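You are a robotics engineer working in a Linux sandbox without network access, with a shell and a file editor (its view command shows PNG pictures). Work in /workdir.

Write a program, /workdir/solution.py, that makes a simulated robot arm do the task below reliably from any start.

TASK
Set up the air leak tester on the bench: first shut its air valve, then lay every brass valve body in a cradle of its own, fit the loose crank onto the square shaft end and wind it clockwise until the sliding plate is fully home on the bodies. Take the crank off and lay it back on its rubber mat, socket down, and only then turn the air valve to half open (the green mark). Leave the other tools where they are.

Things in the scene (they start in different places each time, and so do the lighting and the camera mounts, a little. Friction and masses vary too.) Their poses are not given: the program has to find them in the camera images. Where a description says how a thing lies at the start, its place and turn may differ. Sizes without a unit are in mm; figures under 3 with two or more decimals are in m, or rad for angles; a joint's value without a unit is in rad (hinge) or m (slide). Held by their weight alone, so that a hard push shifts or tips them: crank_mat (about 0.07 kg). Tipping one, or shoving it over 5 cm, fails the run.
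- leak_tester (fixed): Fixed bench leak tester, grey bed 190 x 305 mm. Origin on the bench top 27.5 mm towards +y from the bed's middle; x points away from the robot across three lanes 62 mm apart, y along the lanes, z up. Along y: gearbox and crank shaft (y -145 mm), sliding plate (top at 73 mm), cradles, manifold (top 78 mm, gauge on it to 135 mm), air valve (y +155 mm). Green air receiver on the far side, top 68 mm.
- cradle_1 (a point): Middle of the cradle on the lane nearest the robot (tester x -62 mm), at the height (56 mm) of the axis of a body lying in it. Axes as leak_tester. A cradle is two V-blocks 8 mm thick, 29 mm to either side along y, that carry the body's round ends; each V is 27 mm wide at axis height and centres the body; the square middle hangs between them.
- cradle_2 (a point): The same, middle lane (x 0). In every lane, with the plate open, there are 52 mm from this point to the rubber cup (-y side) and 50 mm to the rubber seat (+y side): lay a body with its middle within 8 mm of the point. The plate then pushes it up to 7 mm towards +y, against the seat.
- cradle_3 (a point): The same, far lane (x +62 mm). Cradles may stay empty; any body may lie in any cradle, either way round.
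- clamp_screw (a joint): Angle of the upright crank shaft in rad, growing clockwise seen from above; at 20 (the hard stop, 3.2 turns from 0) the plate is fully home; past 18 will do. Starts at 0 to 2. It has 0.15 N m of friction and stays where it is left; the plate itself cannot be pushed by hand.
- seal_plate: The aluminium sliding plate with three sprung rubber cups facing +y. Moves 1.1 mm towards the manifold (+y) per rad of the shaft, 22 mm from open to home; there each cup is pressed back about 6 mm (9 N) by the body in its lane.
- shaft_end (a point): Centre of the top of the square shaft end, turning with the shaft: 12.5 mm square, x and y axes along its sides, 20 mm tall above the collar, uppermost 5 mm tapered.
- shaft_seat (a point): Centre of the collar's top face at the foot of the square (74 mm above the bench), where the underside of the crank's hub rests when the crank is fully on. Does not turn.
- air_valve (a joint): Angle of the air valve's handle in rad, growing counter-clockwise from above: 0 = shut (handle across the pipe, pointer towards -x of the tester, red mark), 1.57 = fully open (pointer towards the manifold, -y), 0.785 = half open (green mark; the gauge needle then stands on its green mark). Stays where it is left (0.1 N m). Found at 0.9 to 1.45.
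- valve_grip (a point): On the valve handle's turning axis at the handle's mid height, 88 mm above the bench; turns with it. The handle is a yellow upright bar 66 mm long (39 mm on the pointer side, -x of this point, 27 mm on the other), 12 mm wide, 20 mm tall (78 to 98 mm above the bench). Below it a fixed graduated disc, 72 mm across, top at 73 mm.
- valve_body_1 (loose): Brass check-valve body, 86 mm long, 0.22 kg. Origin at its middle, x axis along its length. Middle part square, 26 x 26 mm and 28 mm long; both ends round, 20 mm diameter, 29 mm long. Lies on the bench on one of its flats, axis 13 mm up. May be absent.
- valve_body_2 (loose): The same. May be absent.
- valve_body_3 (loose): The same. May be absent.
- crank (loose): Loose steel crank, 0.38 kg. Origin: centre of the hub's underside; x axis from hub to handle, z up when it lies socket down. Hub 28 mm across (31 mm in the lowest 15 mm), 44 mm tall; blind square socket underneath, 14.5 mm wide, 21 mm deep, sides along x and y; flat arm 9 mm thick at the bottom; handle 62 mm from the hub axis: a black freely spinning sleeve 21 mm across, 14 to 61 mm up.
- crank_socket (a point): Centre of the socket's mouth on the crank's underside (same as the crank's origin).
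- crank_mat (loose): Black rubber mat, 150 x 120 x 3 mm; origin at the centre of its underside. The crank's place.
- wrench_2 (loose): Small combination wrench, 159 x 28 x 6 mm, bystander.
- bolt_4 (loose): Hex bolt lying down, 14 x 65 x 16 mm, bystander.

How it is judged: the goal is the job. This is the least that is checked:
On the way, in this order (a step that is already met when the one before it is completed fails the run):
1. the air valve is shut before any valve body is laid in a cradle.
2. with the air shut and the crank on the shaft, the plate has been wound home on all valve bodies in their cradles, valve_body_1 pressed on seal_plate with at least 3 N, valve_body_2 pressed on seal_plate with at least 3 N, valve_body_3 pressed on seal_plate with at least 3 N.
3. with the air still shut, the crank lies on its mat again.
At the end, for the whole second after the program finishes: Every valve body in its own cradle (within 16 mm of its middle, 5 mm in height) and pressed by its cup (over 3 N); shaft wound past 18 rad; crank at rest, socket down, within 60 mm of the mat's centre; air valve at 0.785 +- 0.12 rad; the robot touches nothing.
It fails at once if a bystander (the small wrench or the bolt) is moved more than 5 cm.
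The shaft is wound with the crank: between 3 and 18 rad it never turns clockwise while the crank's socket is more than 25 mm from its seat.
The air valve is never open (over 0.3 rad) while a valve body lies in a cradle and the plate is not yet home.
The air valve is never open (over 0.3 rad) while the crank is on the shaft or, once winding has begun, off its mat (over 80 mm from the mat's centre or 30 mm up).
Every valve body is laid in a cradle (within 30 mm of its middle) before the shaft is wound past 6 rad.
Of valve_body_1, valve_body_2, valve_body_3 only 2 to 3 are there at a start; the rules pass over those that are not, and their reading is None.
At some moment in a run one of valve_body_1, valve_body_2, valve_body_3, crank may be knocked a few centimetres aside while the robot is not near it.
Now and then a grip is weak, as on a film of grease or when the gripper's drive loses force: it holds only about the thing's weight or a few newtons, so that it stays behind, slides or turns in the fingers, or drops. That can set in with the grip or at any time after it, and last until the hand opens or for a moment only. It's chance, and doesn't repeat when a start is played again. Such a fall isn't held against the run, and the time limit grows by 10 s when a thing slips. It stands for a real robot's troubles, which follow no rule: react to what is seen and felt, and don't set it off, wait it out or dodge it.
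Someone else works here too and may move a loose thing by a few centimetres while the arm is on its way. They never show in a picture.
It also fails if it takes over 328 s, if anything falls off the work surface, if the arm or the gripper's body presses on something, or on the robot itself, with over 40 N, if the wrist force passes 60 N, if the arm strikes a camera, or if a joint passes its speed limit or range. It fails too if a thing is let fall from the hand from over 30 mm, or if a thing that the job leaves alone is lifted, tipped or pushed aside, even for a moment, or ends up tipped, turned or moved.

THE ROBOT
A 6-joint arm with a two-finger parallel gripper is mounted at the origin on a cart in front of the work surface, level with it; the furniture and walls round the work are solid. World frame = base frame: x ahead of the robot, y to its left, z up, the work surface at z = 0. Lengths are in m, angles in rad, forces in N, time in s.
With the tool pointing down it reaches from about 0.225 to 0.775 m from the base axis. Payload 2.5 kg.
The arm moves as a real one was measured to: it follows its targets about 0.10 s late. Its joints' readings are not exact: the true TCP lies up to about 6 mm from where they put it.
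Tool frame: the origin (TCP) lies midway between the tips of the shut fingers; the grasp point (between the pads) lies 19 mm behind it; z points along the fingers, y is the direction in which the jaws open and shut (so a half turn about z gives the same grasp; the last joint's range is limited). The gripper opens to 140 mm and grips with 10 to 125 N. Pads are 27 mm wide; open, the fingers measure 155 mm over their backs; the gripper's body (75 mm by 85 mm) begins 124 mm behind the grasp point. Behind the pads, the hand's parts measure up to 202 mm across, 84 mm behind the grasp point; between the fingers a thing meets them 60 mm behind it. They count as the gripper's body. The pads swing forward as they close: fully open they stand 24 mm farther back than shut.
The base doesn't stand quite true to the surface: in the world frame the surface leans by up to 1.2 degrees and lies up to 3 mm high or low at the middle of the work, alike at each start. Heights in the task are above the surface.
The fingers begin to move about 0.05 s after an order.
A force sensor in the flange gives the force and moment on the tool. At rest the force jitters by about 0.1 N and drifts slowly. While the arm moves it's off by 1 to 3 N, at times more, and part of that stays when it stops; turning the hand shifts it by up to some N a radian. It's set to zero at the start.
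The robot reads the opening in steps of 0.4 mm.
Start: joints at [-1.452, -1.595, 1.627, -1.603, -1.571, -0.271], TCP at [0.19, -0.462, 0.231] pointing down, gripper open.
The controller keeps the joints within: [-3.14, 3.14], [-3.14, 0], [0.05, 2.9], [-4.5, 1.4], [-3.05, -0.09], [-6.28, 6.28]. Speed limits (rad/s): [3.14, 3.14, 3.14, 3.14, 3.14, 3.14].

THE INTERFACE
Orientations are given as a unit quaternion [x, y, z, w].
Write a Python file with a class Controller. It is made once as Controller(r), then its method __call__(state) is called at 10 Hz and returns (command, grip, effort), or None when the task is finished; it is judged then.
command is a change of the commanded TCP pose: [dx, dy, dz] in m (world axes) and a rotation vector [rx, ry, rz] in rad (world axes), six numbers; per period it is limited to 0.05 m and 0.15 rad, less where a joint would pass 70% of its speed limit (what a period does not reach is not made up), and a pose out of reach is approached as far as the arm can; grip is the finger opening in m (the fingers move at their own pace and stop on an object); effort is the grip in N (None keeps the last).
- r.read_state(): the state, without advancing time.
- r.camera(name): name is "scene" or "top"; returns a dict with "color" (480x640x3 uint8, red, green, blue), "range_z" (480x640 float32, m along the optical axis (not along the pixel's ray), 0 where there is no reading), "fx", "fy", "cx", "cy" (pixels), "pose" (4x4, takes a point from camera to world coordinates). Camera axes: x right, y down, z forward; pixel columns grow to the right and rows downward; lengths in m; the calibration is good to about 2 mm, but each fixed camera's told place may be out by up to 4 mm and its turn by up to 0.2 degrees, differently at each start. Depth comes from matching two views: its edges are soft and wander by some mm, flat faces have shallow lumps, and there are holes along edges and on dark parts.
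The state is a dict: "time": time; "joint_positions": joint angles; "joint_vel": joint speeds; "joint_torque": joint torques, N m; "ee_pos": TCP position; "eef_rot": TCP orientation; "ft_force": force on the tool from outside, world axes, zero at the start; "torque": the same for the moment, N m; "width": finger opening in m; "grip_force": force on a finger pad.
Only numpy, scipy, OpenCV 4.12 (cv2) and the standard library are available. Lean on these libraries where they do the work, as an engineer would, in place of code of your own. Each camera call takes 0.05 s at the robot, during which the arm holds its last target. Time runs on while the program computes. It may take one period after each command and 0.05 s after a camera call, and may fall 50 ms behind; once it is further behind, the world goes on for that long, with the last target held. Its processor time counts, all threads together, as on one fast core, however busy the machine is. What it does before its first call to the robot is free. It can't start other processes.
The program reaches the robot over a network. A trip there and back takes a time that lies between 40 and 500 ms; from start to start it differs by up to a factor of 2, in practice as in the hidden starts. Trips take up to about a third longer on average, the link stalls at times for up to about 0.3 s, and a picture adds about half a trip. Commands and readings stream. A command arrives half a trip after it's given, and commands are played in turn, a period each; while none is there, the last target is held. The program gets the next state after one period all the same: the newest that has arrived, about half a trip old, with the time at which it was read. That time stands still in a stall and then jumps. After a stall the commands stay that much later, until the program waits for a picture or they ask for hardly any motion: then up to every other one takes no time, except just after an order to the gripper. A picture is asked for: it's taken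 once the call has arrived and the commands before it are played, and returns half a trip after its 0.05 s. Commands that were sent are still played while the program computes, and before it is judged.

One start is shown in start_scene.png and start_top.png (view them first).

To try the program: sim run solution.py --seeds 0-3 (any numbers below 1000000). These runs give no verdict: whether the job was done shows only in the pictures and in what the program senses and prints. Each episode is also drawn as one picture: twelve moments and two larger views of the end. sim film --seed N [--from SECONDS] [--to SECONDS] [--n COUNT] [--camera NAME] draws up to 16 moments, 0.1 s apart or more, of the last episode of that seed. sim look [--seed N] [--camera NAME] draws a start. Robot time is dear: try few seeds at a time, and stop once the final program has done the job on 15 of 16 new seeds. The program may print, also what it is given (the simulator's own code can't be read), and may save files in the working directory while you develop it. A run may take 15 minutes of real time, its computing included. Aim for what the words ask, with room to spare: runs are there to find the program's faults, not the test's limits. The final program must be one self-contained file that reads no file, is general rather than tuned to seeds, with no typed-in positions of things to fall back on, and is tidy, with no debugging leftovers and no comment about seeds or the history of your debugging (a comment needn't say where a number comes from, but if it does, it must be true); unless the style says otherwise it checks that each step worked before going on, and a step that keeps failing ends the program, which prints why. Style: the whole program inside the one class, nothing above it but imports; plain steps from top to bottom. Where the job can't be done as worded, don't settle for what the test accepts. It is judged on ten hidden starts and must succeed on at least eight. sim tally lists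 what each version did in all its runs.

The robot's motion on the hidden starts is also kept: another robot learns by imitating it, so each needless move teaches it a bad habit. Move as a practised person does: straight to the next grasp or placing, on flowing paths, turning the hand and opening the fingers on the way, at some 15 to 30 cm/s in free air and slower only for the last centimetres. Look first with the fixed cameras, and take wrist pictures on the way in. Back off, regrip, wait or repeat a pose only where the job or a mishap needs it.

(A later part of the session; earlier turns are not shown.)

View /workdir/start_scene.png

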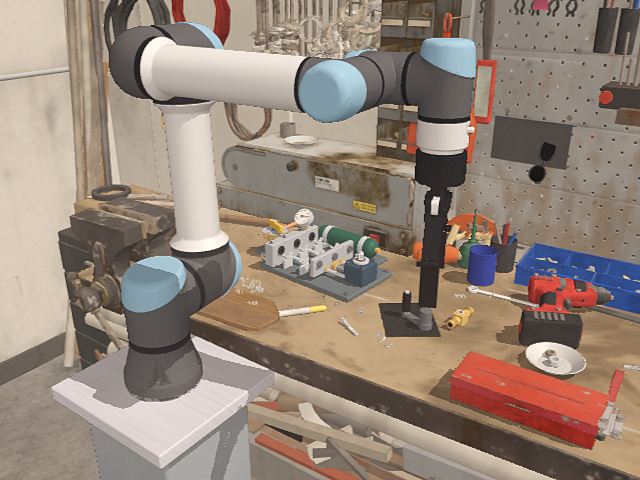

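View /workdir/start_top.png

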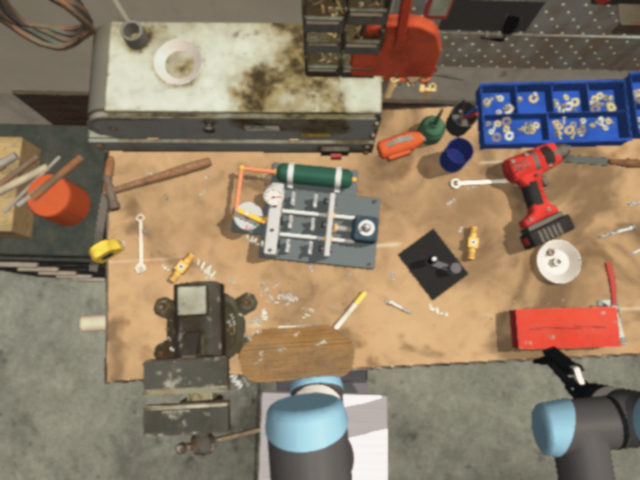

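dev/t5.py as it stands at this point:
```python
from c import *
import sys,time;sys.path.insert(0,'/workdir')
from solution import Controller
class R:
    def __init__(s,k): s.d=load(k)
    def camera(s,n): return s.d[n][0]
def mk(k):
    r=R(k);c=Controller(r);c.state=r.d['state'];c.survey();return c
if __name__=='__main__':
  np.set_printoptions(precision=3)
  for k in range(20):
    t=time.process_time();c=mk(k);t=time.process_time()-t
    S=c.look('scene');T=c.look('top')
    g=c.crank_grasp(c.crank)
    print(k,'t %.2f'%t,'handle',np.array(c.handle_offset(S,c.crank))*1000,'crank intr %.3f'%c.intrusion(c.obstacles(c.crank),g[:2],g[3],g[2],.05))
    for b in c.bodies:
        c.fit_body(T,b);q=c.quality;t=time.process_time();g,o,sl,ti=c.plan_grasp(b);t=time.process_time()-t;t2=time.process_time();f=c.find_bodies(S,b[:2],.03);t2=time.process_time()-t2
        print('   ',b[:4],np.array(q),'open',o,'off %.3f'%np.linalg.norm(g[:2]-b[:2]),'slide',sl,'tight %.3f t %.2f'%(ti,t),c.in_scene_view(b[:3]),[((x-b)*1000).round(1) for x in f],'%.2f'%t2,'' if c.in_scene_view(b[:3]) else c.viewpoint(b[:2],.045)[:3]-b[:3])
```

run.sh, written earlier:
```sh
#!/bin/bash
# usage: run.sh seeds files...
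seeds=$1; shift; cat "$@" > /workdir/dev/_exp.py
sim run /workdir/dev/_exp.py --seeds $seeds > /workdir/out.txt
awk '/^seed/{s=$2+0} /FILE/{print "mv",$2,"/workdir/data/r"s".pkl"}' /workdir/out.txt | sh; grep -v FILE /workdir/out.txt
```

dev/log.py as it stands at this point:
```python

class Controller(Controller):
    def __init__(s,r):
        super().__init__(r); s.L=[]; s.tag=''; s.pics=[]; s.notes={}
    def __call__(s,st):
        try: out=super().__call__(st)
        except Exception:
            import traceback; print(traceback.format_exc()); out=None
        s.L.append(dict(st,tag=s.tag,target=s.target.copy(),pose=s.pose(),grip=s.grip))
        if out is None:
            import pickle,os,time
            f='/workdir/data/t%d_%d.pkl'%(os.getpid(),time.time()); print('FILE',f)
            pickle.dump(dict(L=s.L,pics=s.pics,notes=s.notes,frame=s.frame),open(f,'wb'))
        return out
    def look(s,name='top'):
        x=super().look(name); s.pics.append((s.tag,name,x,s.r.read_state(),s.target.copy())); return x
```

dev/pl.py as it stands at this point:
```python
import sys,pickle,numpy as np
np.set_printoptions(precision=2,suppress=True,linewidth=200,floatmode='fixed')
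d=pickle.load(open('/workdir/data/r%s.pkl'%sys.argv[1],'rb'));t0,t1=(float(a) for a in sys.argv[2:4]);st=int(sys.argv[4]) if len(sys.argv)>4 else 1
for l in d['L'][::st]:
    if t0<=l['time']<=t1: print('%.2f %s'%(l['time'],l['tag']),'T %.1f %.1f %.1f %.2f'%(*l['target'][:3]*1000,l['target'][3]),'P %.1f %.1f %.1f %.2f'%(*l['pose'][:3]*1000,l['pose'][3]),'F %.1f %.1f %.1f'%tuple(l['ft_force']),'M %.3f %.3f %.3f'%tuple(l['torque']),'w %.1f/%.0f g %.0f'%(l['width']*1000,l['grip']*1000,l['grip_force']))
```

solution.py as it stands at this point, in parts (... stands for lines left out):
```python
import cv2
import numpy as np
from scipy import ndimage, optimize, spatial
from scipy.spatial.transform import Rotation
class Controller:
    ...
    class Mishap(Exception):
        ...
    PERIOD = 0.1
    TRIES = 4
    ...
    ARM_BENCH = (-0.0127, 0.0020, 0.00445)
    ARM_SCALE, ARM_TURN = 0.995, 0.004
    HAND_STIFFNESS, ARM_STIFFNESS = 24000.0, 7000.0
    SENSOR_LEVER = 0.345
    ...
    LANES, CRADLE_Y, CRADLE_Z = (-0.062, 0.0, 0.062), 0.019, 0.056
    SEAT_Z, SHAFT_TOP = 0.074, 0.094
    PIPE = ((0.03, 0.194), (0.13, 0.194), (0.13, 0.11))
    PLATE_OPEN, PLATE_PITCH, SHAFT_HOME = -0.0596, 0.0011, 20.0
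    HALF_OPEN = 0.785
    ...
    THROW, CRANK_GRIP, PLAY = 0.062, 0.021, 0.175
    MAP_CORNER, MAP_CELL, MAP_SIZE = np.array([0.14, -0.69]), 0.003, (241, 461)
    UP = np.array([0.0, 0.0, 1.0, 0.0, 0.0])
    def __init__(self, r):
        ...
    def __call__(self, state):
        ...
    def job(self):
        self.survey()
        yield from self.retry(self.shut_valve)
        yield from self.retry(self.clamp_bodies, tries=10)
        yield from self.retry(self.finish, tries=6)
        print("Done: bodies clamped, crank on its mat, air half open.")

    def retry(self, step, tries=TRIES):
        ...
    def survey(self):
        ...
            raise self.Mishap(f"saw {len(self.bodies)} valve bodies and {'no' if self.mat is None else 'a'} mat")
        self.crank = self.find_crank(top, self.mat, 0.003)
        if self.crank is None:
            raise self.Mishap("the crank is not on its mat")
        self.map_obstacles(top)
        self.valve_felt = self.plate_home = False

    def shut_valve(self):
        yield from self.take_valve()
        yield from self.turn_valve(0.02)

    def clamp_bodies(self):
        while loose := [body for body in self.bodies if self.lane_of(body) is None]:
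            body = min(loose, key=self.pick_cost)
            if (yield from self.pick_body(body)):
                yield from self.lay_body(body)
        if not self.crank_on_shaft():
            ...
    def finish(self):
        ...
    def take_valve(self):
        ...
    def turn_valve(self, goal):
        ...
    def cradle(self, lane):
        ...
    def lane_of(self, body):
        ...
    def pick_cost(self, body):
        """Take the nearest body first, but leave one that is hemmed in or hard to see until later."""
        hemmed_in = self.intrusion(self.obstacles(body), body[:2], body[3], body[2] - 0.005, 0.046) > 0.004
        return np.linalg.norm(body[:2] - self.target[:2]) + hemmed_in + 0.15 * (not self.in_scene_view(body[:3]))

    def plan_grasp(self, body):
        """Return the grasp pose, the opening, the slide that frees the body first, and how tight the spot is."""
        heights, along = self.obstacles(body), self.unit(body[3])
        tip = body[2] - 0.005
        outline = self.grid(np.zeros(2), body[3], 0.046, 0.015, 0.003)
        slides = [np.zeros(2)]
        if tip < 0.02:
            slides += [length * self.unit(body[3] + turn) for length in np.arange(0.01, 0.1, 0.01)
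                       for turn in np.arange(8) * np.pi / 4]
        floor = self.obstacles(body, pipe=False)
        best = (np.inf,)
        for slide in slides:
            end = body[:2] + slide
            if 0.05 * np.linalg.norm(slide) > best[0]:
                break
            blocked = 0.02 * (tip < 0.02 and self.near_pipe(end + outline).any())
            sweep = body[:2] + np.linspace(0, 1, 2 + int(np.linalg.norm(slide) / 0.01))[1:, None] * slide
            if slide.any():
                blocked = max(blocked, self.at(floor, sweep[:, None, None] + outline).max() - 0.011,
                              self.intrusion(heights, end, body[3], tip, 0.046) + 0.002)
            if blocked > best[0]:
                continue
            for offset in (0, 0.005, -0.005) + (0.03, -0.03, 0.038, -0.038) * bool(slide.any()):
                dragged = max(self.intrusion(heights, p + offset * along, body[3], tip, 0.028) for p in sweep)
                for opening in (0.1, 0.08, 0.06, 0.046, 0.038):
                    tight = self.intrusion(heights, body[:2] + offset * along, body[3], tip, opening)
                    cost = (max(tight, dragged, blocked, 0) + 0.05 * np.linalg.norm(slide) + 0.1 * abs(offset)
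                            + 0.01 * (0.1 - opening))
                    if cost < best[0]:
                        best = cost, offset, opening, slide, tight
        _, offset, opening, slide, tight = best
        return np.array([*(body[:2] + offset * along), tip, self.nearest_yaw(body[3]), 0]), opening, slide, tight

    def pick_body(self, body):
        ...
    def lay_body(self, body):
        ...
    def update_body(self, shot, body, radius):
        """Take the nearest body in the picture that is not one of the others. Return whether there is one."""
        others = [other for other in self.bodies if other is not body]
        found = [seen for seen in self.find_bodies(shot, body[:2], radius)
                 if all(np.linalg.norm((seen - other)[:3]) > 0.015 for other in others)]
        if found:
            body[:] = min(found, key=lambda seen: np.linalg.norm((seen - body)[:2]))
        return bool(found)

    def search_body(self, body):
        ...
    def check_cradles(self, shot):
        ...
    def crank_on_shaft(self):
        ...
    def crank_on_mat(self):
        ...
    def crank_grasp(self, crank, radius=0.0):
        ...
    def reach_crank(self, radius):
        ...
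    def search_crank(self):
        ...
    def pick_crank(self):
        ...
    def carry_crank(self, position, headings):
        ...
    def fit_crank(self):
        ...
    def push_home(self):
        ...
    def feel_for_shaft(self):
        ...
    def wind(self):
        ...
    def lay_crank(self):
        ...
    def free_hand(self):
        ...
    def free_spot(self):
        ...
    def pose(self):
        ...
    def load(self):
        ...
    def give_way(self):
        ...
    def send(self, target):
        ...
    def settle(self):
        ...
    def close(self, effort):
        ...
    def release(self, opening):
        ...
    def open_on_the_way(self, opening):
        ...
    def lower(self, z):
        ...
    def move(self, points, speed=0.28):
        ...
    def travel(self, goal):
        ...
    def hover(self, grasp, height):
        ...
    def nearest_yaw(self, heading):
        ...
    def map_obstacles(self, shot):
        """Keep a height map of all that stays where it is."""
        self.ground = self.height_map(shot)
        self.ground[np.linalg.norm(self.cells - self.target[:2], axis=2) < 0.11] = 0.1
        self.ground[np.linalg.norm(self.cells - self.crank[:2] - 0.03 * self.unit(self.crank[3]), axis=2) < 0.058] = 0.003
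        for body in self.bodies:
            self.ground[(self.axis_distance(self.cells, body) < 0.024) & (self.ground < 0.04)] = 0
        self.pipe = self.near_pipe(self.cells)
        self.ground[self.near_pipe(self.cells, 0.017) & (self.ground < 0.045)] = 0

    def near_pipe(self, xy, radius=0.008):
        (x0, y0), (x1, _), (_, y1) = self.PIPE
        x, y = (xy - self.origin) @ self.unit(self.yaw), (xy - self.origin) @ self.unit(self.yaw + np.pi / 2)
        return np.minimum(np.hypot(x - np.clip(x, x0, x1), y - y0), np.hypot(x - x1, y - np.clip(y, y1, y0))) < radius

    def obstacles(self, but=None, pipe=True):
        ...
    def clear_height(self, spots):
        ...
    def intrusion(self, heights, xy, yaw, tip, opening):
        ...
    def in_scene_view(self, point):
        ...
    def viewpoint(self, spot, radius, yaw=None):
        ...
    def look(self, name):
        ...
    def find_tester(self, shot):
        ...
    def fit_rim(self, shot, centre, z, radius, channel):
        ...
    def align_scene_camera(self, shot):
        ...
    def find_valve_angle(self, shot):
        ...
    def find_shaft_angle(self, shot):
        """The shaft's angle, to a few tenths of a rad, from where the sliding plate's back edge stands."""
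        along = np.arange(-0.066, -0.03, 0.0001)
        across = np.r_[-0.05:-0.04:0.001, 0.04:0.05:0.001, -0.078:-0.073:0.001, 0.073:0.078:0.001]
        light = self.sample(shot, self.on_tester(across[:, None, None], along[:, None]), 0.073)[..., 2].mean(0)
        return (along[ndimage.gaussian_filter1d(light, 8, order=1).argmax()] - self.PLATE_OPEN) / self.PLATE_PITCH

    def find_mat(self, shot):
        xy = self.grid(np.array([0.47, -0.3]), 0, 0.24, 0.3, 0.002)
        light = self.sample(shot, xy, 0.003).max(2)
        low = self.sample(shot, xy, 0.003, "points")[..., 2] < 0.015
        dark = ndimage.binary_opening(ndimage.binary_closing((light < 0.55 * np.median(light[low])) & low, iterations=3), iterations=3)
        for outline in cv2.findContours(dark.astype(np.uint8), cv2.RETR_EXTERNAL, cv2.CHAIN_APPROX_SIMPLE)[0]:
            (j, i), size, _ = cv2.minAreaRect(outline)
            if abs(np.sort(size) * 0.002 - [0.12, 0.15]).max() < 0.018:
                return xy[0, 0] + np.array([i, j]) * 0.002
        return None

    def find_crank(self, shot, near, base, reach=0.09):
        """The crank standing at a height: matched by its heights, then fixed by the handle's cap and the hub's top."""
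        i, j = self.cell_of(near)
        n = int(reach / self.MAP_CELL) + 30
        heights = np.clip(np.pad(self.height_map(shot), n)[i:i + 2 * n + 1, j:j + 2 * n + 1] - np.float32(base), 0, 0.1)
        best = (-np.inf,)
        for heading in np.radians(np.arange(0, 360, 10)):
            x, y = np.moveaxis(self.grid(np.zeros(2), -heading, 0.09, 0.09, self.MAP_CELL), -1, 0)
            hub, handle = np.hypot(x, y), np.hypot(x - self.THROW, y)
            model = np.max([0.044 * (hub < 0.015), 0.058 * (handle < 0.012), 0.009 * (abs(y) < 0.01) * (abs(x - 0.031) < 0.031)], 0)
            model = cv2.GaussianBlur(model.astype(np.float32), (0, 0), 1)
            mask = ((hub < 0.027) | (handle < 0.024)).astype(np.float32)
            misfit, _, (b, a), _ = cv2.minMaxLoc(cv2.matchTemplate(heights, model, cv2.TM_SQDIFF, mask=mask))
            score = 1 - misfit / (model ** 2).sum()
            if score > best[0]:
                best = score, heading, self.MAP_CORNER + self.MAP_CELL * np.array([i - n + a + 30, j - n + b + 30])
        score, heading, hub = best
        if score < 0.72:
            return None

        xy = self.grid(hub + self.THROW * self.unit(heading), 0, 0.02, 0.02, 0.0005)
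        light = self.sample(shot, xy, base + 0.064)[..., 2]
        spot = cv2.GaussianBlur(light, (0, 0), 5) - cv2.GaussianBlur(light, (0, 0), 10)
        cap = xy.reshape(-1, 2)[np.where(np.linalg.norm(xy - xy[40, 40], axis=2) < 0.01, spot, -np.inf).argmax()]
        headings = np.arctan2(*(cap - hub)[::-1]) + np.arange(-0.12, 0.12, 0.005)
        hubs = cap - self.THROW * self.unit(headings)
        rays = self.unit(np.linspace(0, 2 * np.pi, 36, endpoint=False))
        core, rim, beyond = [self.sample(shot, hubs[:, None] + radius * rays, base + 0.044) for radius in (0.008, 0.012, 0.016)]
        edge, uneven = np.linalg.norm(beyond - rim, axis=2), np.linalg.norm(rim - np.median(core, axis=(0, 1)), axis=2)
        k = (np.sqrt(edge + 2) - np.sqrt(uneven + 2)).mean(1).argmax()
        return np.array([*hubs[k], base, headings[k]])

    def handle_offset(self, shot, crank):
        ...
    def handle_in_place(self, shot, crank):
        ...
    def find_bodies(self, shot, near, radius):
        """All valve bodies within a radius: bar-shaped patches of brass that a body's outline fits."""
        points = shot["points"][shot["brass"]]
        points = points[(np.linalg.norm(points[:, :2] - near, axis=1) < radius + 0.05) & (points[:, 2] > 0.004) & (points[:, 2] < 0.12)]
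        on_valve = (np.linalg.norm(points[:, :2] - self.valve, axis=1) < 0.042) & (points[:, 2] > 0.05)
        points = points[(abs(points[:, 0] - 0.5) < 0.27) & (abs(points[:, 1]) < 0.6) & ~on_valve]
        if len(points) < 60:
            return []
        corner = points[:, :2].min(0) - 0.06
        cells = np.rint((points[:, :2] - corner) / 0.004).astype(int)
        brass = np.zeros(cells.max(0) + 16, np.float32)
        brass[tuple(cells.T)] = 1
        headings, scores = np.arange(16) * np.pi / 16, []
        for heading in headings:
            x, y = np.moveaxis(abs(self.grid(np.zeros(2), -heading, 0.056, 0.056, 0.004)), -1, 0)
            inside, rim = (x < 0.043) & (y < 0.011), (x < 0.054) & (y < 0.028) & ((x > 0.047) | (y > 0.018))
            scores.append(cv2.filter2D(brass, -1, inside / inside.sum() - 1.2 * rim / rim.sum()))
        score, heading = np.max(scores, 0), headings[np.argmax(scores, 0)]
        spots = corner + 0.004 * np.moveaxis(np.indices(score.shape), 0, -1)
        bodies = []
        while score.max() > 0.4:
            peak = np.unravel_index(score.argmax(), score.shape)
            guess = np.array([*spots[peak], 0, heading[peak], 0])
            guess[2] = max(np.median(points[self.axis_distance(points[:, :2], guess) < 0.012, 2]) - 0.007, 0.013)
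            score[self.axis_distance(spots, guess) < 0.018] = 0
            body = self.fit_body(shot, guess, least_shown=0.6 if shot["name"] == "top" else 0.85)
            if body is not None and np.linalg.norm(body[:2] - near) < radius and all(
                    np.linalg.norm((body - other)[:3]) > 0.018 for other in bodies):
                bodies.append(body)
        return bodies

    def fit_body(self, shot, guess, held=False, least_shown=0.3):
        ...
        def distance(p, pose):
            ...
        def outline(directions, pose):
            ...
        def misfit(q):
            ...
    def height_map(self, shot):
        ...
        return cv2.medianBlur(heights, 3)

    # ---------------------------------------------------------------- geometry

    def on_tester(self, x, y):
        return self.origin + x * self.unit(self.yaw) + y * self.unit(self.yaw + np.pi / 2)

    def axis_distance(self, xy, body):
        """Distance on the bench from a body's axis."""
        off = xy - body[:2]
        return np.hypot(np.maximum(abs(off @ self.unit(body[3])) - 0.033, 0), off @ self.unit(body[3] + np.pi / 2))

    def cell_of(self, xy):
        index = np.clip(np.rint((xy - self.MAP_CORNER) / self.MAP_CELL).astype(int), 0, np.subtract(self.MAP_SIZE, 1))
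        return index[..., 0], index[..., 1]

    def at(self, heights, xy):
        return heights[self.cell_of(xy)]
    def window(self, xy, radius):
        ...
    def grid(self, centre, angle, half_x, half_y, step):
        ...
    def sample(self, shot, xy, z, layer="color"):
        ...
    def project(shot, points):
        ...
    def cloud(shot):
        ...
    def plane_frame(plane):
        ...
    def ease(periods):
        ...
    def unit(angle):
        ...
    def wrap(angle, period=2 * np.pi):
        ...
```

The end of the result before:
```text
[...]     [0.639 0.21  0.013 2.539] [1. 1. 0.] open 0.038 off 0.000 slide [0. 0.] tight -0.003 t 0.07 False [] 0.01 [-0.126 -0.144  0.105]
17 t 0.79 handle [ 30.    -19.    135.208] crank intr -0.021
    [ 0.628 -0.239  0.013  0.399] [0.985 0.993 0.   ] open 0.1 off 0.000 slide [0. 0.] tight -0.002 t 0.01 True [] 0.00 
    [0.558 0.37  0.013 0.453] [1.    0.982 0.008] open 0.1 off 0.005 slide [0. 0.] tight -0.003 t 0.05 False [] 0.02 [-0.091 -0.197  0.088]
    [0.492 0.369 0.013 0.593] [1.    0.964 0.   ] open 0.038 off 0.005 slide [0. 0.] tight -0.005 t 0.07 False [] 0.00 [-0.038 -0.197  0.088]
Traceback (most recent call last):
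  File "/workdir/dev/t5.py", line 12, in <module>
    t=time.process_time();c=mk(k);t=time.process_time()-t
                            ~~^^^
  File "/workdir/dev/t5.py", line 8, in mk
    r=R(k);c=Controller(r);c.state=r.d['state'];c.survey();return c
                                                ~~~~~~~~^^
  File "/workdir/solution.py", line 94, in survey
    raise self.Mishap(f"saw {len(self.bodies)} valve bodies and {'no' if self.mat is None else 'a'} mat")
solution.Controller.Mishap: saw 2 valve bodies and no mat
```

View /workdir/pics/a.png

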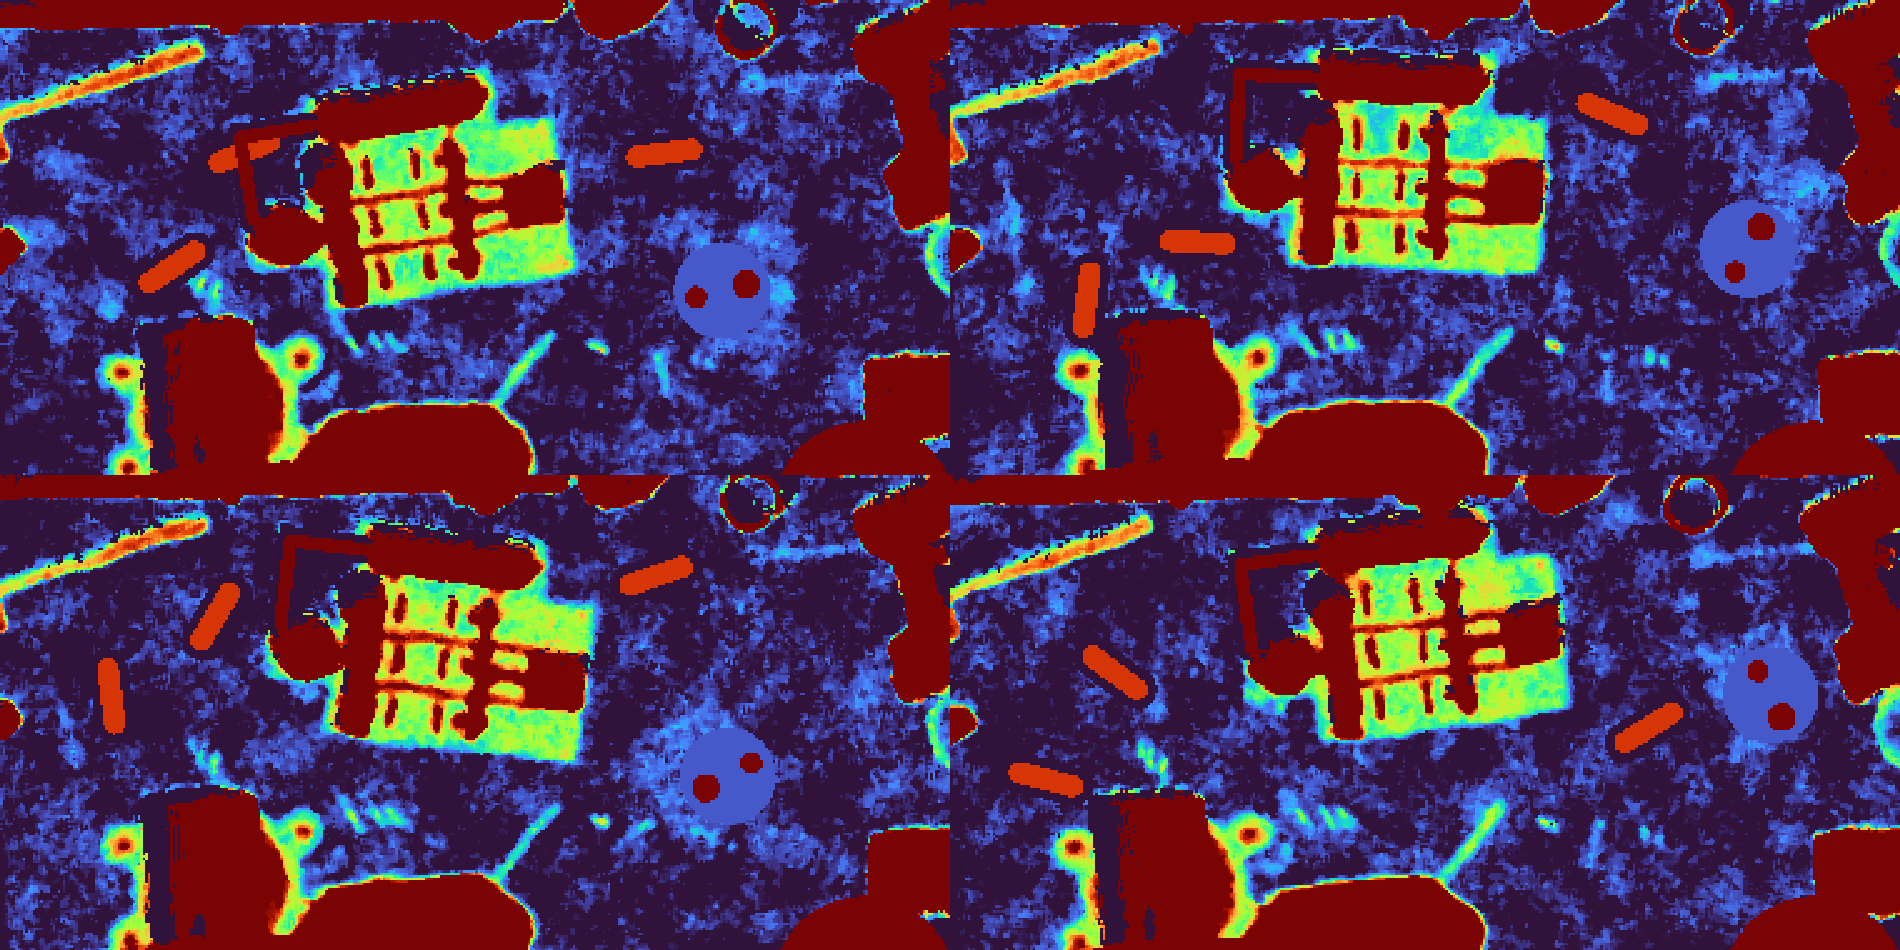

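```bash
cd /workdir; cat > dev/ed.py <<'E'
class Ed:
    def __enter__(s): s.s=open('/workdir/solution.py').read(); return s
    def __call__(s,a,b):
        assert s.s.count(a)==1,(s.s.count(a),a); s.s=s.s.replace(a,b)
    def between(s,a,b,new):
        assert s.s.count(a)==1,a; i=s.s.index(a); j=s.s.index(b,i+1); s.s=s.s[:i]+new+s.s[j:]
    def __exit__(s,t,*a):
        if t is None: open('/workdir/solution.py','w').write(s.s)
E
cd dev; python3 - <<'E'
from ed import *
with Ed() as e:
    e.between('    def find_mat(','    def find_crank(','''    def find_mat(self, shot):
        """The middle of the dark rectangle that lies flat on the bench."""
        xy = self.cells[20:200, 10:250]
        light = self.sample(shot, xy, 0.003).max(2)
        low = self.sample(shot, xy, 0.003, "points")[..., 2] < 0.015
        dark = np.where(low, np.clip(2.5 - 3 * light / np.median(light[low]), 0, 1), 0.4).astype(np.float32)
        best = 0.6, None
        for heading in np.radians(np.arange(0, 180, 10)):
            x, y = np.moveaxis(abs(self.grid(np.zeros(2), -heading, 0.111, 0.111, self.MAP_CELL)), -1, 0)
            beyond = np.maximum(x - 0.075, y - 0.06)
            inside, rim = beyond < 0, (beyond > 0) & (beyond < 0.015)
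            _, score, _, (j, i) = cv2.minMaxLoc(cv2.filter2D(dark, -1, inside / inside.sum() - rim / rim.sum()))
            if score > best[0]:
                best = score, xy[i, j].copy()
        return best[1]

''')
    e('''            if body is not None and np.linalg.norm(body[:2] - near) < radius and all(
                    np.linalg.norm((body - other)[:3]) > 0.018 for other in bodies):
''','''            if body is not None and np.linalg.norm(body[:2] - near) < radius and not any(self.overlap(body, b) for b in bodies):
''')
    e('''    def cell_of(''','''    def overlap(self, body, other):
        axis = body[:2] + np.linspace(-0.033, 0.033, 7)[:, None] * self.unit(body[3])
        return self.axis_distance(axis, other).min() < 0.012 and abs(body[2] - other[2]) < 0.015

    def cell_of(''')
    e('''            body[:] = min(found, key=lambda seen: np.linalg.norm((seen - body)[:2]))
''','''            seen = min(found, key=lambda seen: np.linalg.norm((seen - body)[:2]))
            moved = np.linalg.norm((seen - body)[:3]) > 0.007 or abs(self.wrap(seen[3] - body[3], np.pi)) > 0.15
            if moved or shot["name"] == "top":
                body[:] = seen
''')
    e('''        self.ground = self.height_map(shot)
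''','''        self.ground = self.height_map(shot)
        # Small steel parts hardly show in the depth picture, but they do by their colour.
        light = self.sample(shot, self.cells, 0.006).max(2)
        steel = (self.sample(shot, self.cells, 0.006, "yellow") < -0.08) & (light > 0.65 * np.median(light))
        self.ground[steel] = np.maximum(self.ground[steel], self.LITTER)
        x, y = self.in_tester(self.cells)
        bed = ((abs(x) < 0.097) & (abs(y + 0.0275) < 0.155)) | ((abs(x) < 0.04) & (abs(y - 0.16) < 0.04))
        self.ground[bed] = np.maximum(self.ground[bed], 0.02)
''')
    e('''            self.ground[(self.axis_distance(self.cells, body) < 0.024) & (self.ground < 0.04)] = 0
''','''            self.ground[(self.axis_distance(self.cells, body) < 0.024) & (self.ground < 0.04) & ~bed] = 0
''')
    e("(self.ground < 0.045)] = 0","(self.ground < 0.045) & ~bed] = 0")
    e('''        x, y = (xy - self.origin) @ self.unit(self.yaw), (xy - self.origin) @ self.unit(self.yaw + np.pi / 2)
''','''        x, y = self.in_tester(xy)
''')
    e('''    def axis_distance(''','''    def in_tester(self, xy):
        return (xy - self.origin) @ self.unit(self.yaw), (xy - self.origin) @ self.unit(self.yaw + np.pi / 2)

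    def axis_distance(''')
    e('''    UP = np''','''    LITTER = 0.016
    UP = np''')
    e("tip, 0.046) > 0.004" if 0 else "body[2] - 0.005, 0.046) > 0.004","body[2] - 0.005, 0.046) > 0.01")
    e('''                    cost = (max(tight, dragged, blocked, 0) + 0.05 * np.linalg.norm(slide) + 0.1 * abs(offset)
                            + 0.01 * (0.1 - opening))
''','''                    # Litter beside the body is felt for, not worth a slide.
                    risk = tight if tight > self.LITTER - 0.006 else 0.12 * tight
                    cost = max(risk, dragged, blocked, 0) + 0.1 * abs(offset) + 0.01 * (0.1 - opening) + effort
''')
    e('''            if 0.05 * np.linalg.norm(slide) > best[0]:
''','''            effort = 0.002 * slide.any() + 0.04 * np.linalg.norm(slide)
            if effort > best[0]:
''')
    e('''                dragged = max(self.intrusion(heights, p + offset * along, body[3], tip, 0.028) for p in sweep)
''','''                dragged = slide.any() * max(self.intrusion(heights, p + offset * along, body[3], tip, 0.028) for p in sweep)
''')
E
cd ..; OMP_NUM_THREADS=1 python3 dev/t5.py | grep -v "open 0.1 off 0.000" | cut -c1-130
cat > dev/log.py <<'E'

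Base=Controller
class Controller(Base):
    def __init__(s,r):
        super().__init__(r); s.L=[]; s.pics=[]; s.notes={}; s.tag=''
        import os,time
        s.f='/workdir/data/t%d_%d.pkl'%(os.getpid(),time.time()); print('FILE',s.f); s.fh=open(s.f,'wb')
    def dump(s,k,x):
        import pickle
        pickle.dump((k,x),s.fh); s.fh.flush()
    def __call__(s,st):
        try: out=super().__call__(st)
        except Exception:
            import traceback; print(traceback.format_exc()); out=None
        g=s.steps;n=[]
        while g is not None: n.append(g.gi_code.co_name); g=g.gi_yieldfrom
        s.tag='/'.join([x for x in n if x not in('job','retry','send','clamp_bodies','finish','shut_valve')][-3:])
        s.dump('L',dict(st,tag=s.tag,target=s.target.copy(),pose=s.pose(),grip=s.grip,load=s.load()))
        return out
    def look(s,name):
        x=super().look(name); s.dump('pics',(s.tag,name,{k:(x[k].astype(np.uint8) if k=='color' else x[k]) for k in('color','range_z','fx','fy','cx','cy','pose')},s.state,s.target.copy())); return x
    def handle_offset(s,sh,c):
        r=super().handle_offset(sh,c); print('  %.1f handle'%s.state['time'],(np.array(r)*1000).round(0)); return r
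    def fit_body(s,sh,g,held=False,**k):
        s.quality=None; r=super().fit_body(sh,g,held,**k)
        if held or not k: print('  %.1f'%s.state['time'],'held' if held else 'cradle',None if r is None else (np.r_[np.array(s.in_tester(r[:2]))-s.in_tester(g[:2]),(r-g)[2:]]*1000).round(1),s.quality and np.round(s.quality,2))
        return r
    def push_home(s):
        t=s.state['time'];a=s.target.copy(); yield from super().push_home(); print('  insert %.1fs'%(s.state['time']-t),((s.target-a)*1000).round(1),'est',round(s.shaft_angle,2))
    def wind(s):
        a=s.shaft_angle;c=s.crank.copy(); yield from super().wind(); print('  wound from %.2f to %.2f'%(a,s.shaft_angle),((s.crank-c)[:2]*1000).round(1))
    def find_valve_angle(s,sh):
        r=super().find_valve_angle(sh); print('  valve %.2f shaft %.2f'%(r,s.find_shaft_angle(sh))); return r
E
cat > dev/rd.py <<'E'
import pickle
def rd(k):
    d={'L':[],'pics':[]};f=open('/workdir/data/r%s.pkl'%k,'rb')
    while True:
        try:a,b=pickle.load(f)
        except Exception:return d
        d[a].append(b)
E
sed -i "s|d=pickle.load(open('/workdir/data/r%s.pkl'%sys.argv\[1\],'rb'))|from rd import rd;d=rd(sys.argv[1])|" dev/pl.py dev/sp.py
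sed -i "s|'M %.3f %.3f %.3f'%tuple(l\['torque'\])|'L %.1f %.1f %.1f'%tuple(l['load']),'Mz %.2f'%l['torque'][2]|; s|'F %.1f %.1f %.1f'%tuple(l\['ft_force'\]),||" dev/pl.py
dev/run.sh 4-5 solution.py dev/log.py
```

```text
0 t 0.65 handle [  1.      0.    624.749] crank intr -0.021
    [0.447 0.441 0.013 2.676] [1.    0.996 0.   ] open 0.06 off 0.000 slide [0. 0.] tight -0.004 t 0.01 False [] 0.00 [ 0.05  -0.2
1 t 0.61 handle [ -1.    -1.   938.48] crank intr -0.021
    [0.481 0.365 0.013 2.175] [0.852 0.945 0.   ] open 0.046 off 0.005 slide [0. 0.] tight 0.008 t 0.00 False [] 0.00 [-0.073 -0.1
2 t 0.40 handle [ -1.      0.    901.221] crank intr -0.021
3 t 0.37 handle [  0.      0.    912.598] crank intr -0.021
4 t 0.60 handle [ -2.      0.    752.812] crank intr -0.021
5 t 0.59 handle [  -1.       0.    1124.767] crank intr -0.021
    [0.608 0.329 0.013 1.862] [1.    0.996 0.   ] open 0.06 off 0.000 slide [0. 0.] tight -0.006 t 0.01 True [array([ -5. ,  -2.4,
6 t 0.61 handle [  0.     -1.    678.047] crank intr -0.021
    [0.442 0.408 0.013 3.014] [0.86  0.949 0.   ] open 0.08 off 0.005 slide [0. 0.] tight 0.008 t 0.01 False [] 0.00 [-0.02  -0.23
    [0.511 0.274 0.013 1.515] [0.996 0.992 0.   ] open 0.08 off 0.000 slide [0. 0.] tight -0.006 t 0.01 False [array([  1.5,  -1.6
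7 t 0.42 handle [  0.      0.    804.909] crank intr -0.021
8 t 0.37 handle [  0.      0.    547.328] crank intr -0.021
9 t 0.40 handle [-17.      8.    106.598] crank intr -0.021
    [0.529 0.415 0.013 1.505] [1. 1. 0.] open 0.08 off 0.000 slide [0. 0.] tight -0.003 t 0.01 False [] 0.00 [-0.038 -0.214  0.082
10 t 0.51 handle [  0.     -1.    514.964] crank intr -0.021
11 t 0.61 handle [  0.     -1.    984.946] crank intr -0.013
12 t 0.56 handle [ 25.    -11.    572.364] crank intr -0.021
    [0.537 0.438 0.013 0.127] [1.    0.985 0.   ] open 0.08 off 0.000 slide [0. 0.] tight -0.004 t 0.01 False [] 0.00 [-0.056 -0.2
    [0.632 0.313 0.013 2.602] [0.84  0.949 0.   ] open 0.046 off 0.000 slide [0. 0.] tight -0.003 t 0.01 False [array([ -0.4,  -4.
13 t 0.52 handle [   1.      -1.    1067.904] crank intr -0.021
    [0.657 0.28  0.013 2.535] [1.    0.996 0.   ] open 0.038 off 0.000 slide [0. 0.] tight -0.002 t 0.00 False [] 0.00 [-0.144 -0.
14 t 0.44 handle [  0.      0.    517.767] crank intr -0.021
    [0.437 0.457 0.013 1.315] [1. 1. 0.] open 0.1 off 0.005 slide [0. 0.] tight -0.005 t 0.00 False [] 0.00 [ 0.103 -0.02   0.077]
15 t 0.38 handle [   0.     -1.   1193.99] crank intr -0.021
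16 t 0.42 handle [ 13.    -19.    147.779] crank intr -0.021
    [0.639 0.21  0.013 2.539] [1. 1. 0.] open 0.038 off 0.000 slide [0. 0.] tight -0.003 t 0.00 False [] 0.01 [-0.126 -0.144  0.10
17 t 0.57 handle [ 30.    -19.    135.208] crank intr -0.021
    [0.558 0.37  0.013 0.453] [1.    0.982 0.008] open 0.1 off 0.005 slide [0. 0.] tight -0.003 t 0.00 False [] 0.01 [-0.091 -0.19
    [0.492 0.369 0.013 0.593] [1.    0.964 0.   ] open 0.038 off 0.005 slide [0. 0.] tight -0.005 t 0.01 False [] 0.00 [-0.038 -0.
18 t 0.39 handle [  1.     -2.    579.323] crank intr -0.021
19 t 0.38 handle [   0.      -1.    1023.144] crank intr -0.021
seed 4: ran (66.03 s, 0.5 s of it while the program computed)
  peaks (forces smoothed over 0.04 s; joint_speed as a share of its limit): {'wrist_N': 29.9, 'joint_speed': 0.38}
  printed:
      valve 1.10 shaft 1.18
      13.7 held [  0.   -2.1  -1.1   0.  -14.4] [0.59 0.99 0.  ]
      21.2 held [ 0.   0.9 -1.   0.  22.9] [0.6  0.96 0.  ]
      24.0 cradle [ 1.8  2.2 -2.   0.5 15.4] [0.84 0.97 0.07]
      24.0 cradle [-1.  -0.1  0.2 35.2 15.8] [0.92 0.95 0.  ]
      24.0 handle [ -2.   0. 707.]
      27.1 handle [  1.  -3. 657.]
      insert 2.7s [ -0.1   0.1 -21.8   0.    0. ] est 1.18
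      29.8 handle [  0.  -1. 667.]
      wound from 1.18 to 20.16 [0.9 0.3]
      47.7 handle [  3.  -7. 654.]
    47.7 s: the crank has slipped in the fingers
      54.2 handle [ -1.  -1. 588.]
      56.5 handle [  0.  -3. 645.]
      valve 0.77 shaft 19.91
    Done: bodies clamped, crank on its mat, air half open.
seed 5: ran (58.08 s, 0.33 s of it while the program computed)
  peaks (forces smoothed over 0.04 s; joint_speed as a share of its limit): {'wrist_N': 10.41, 'joint_speed': 0.32}; upsets: ['crank knocked at 56.0 s']
  printed:
      valve 1.09 shaft 0.18
      13.7 held [-0.  -1.3 -0.7  0.   3.5] [0.62 0.99 0.  ]
      20.9 held [ 0.  -1.5 -1.   0.   6.1] [0.59 0.99 0.  ]
      24.0 cradle [ 2.   3.5 -1.9 -4.6  6.7] [0.91 0.97 0.13]
      24.0 cradle [ 0.1  1.9 -1.  18.1 21.1] [0.94 0.96 0.02]
      24.0 handle [-1.000e+00  0.000e+00  1.122e+03]
      27.4 handle [   2.   -2. 1150.]
      insert 2.8s [  0.    0.  -21.8   0.    0. ] est 0.18
      30.3 handle [1.00e+00 0.00e+00 1.23e+03]
      wound from 0.18 to 20.16 [ 0.8 -0.1]
      48.5 handle [  -4.   -4. 1167.]
      valve 0.76 shaft 20.27
    Done: bodies clamped, crank on its mat, air half open.
seed 4 drawn, picture: /workdir/pics/film_31_4.png
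seed 5 drawn, picture: /workdir/pics/film_31_5.png
2 run
```

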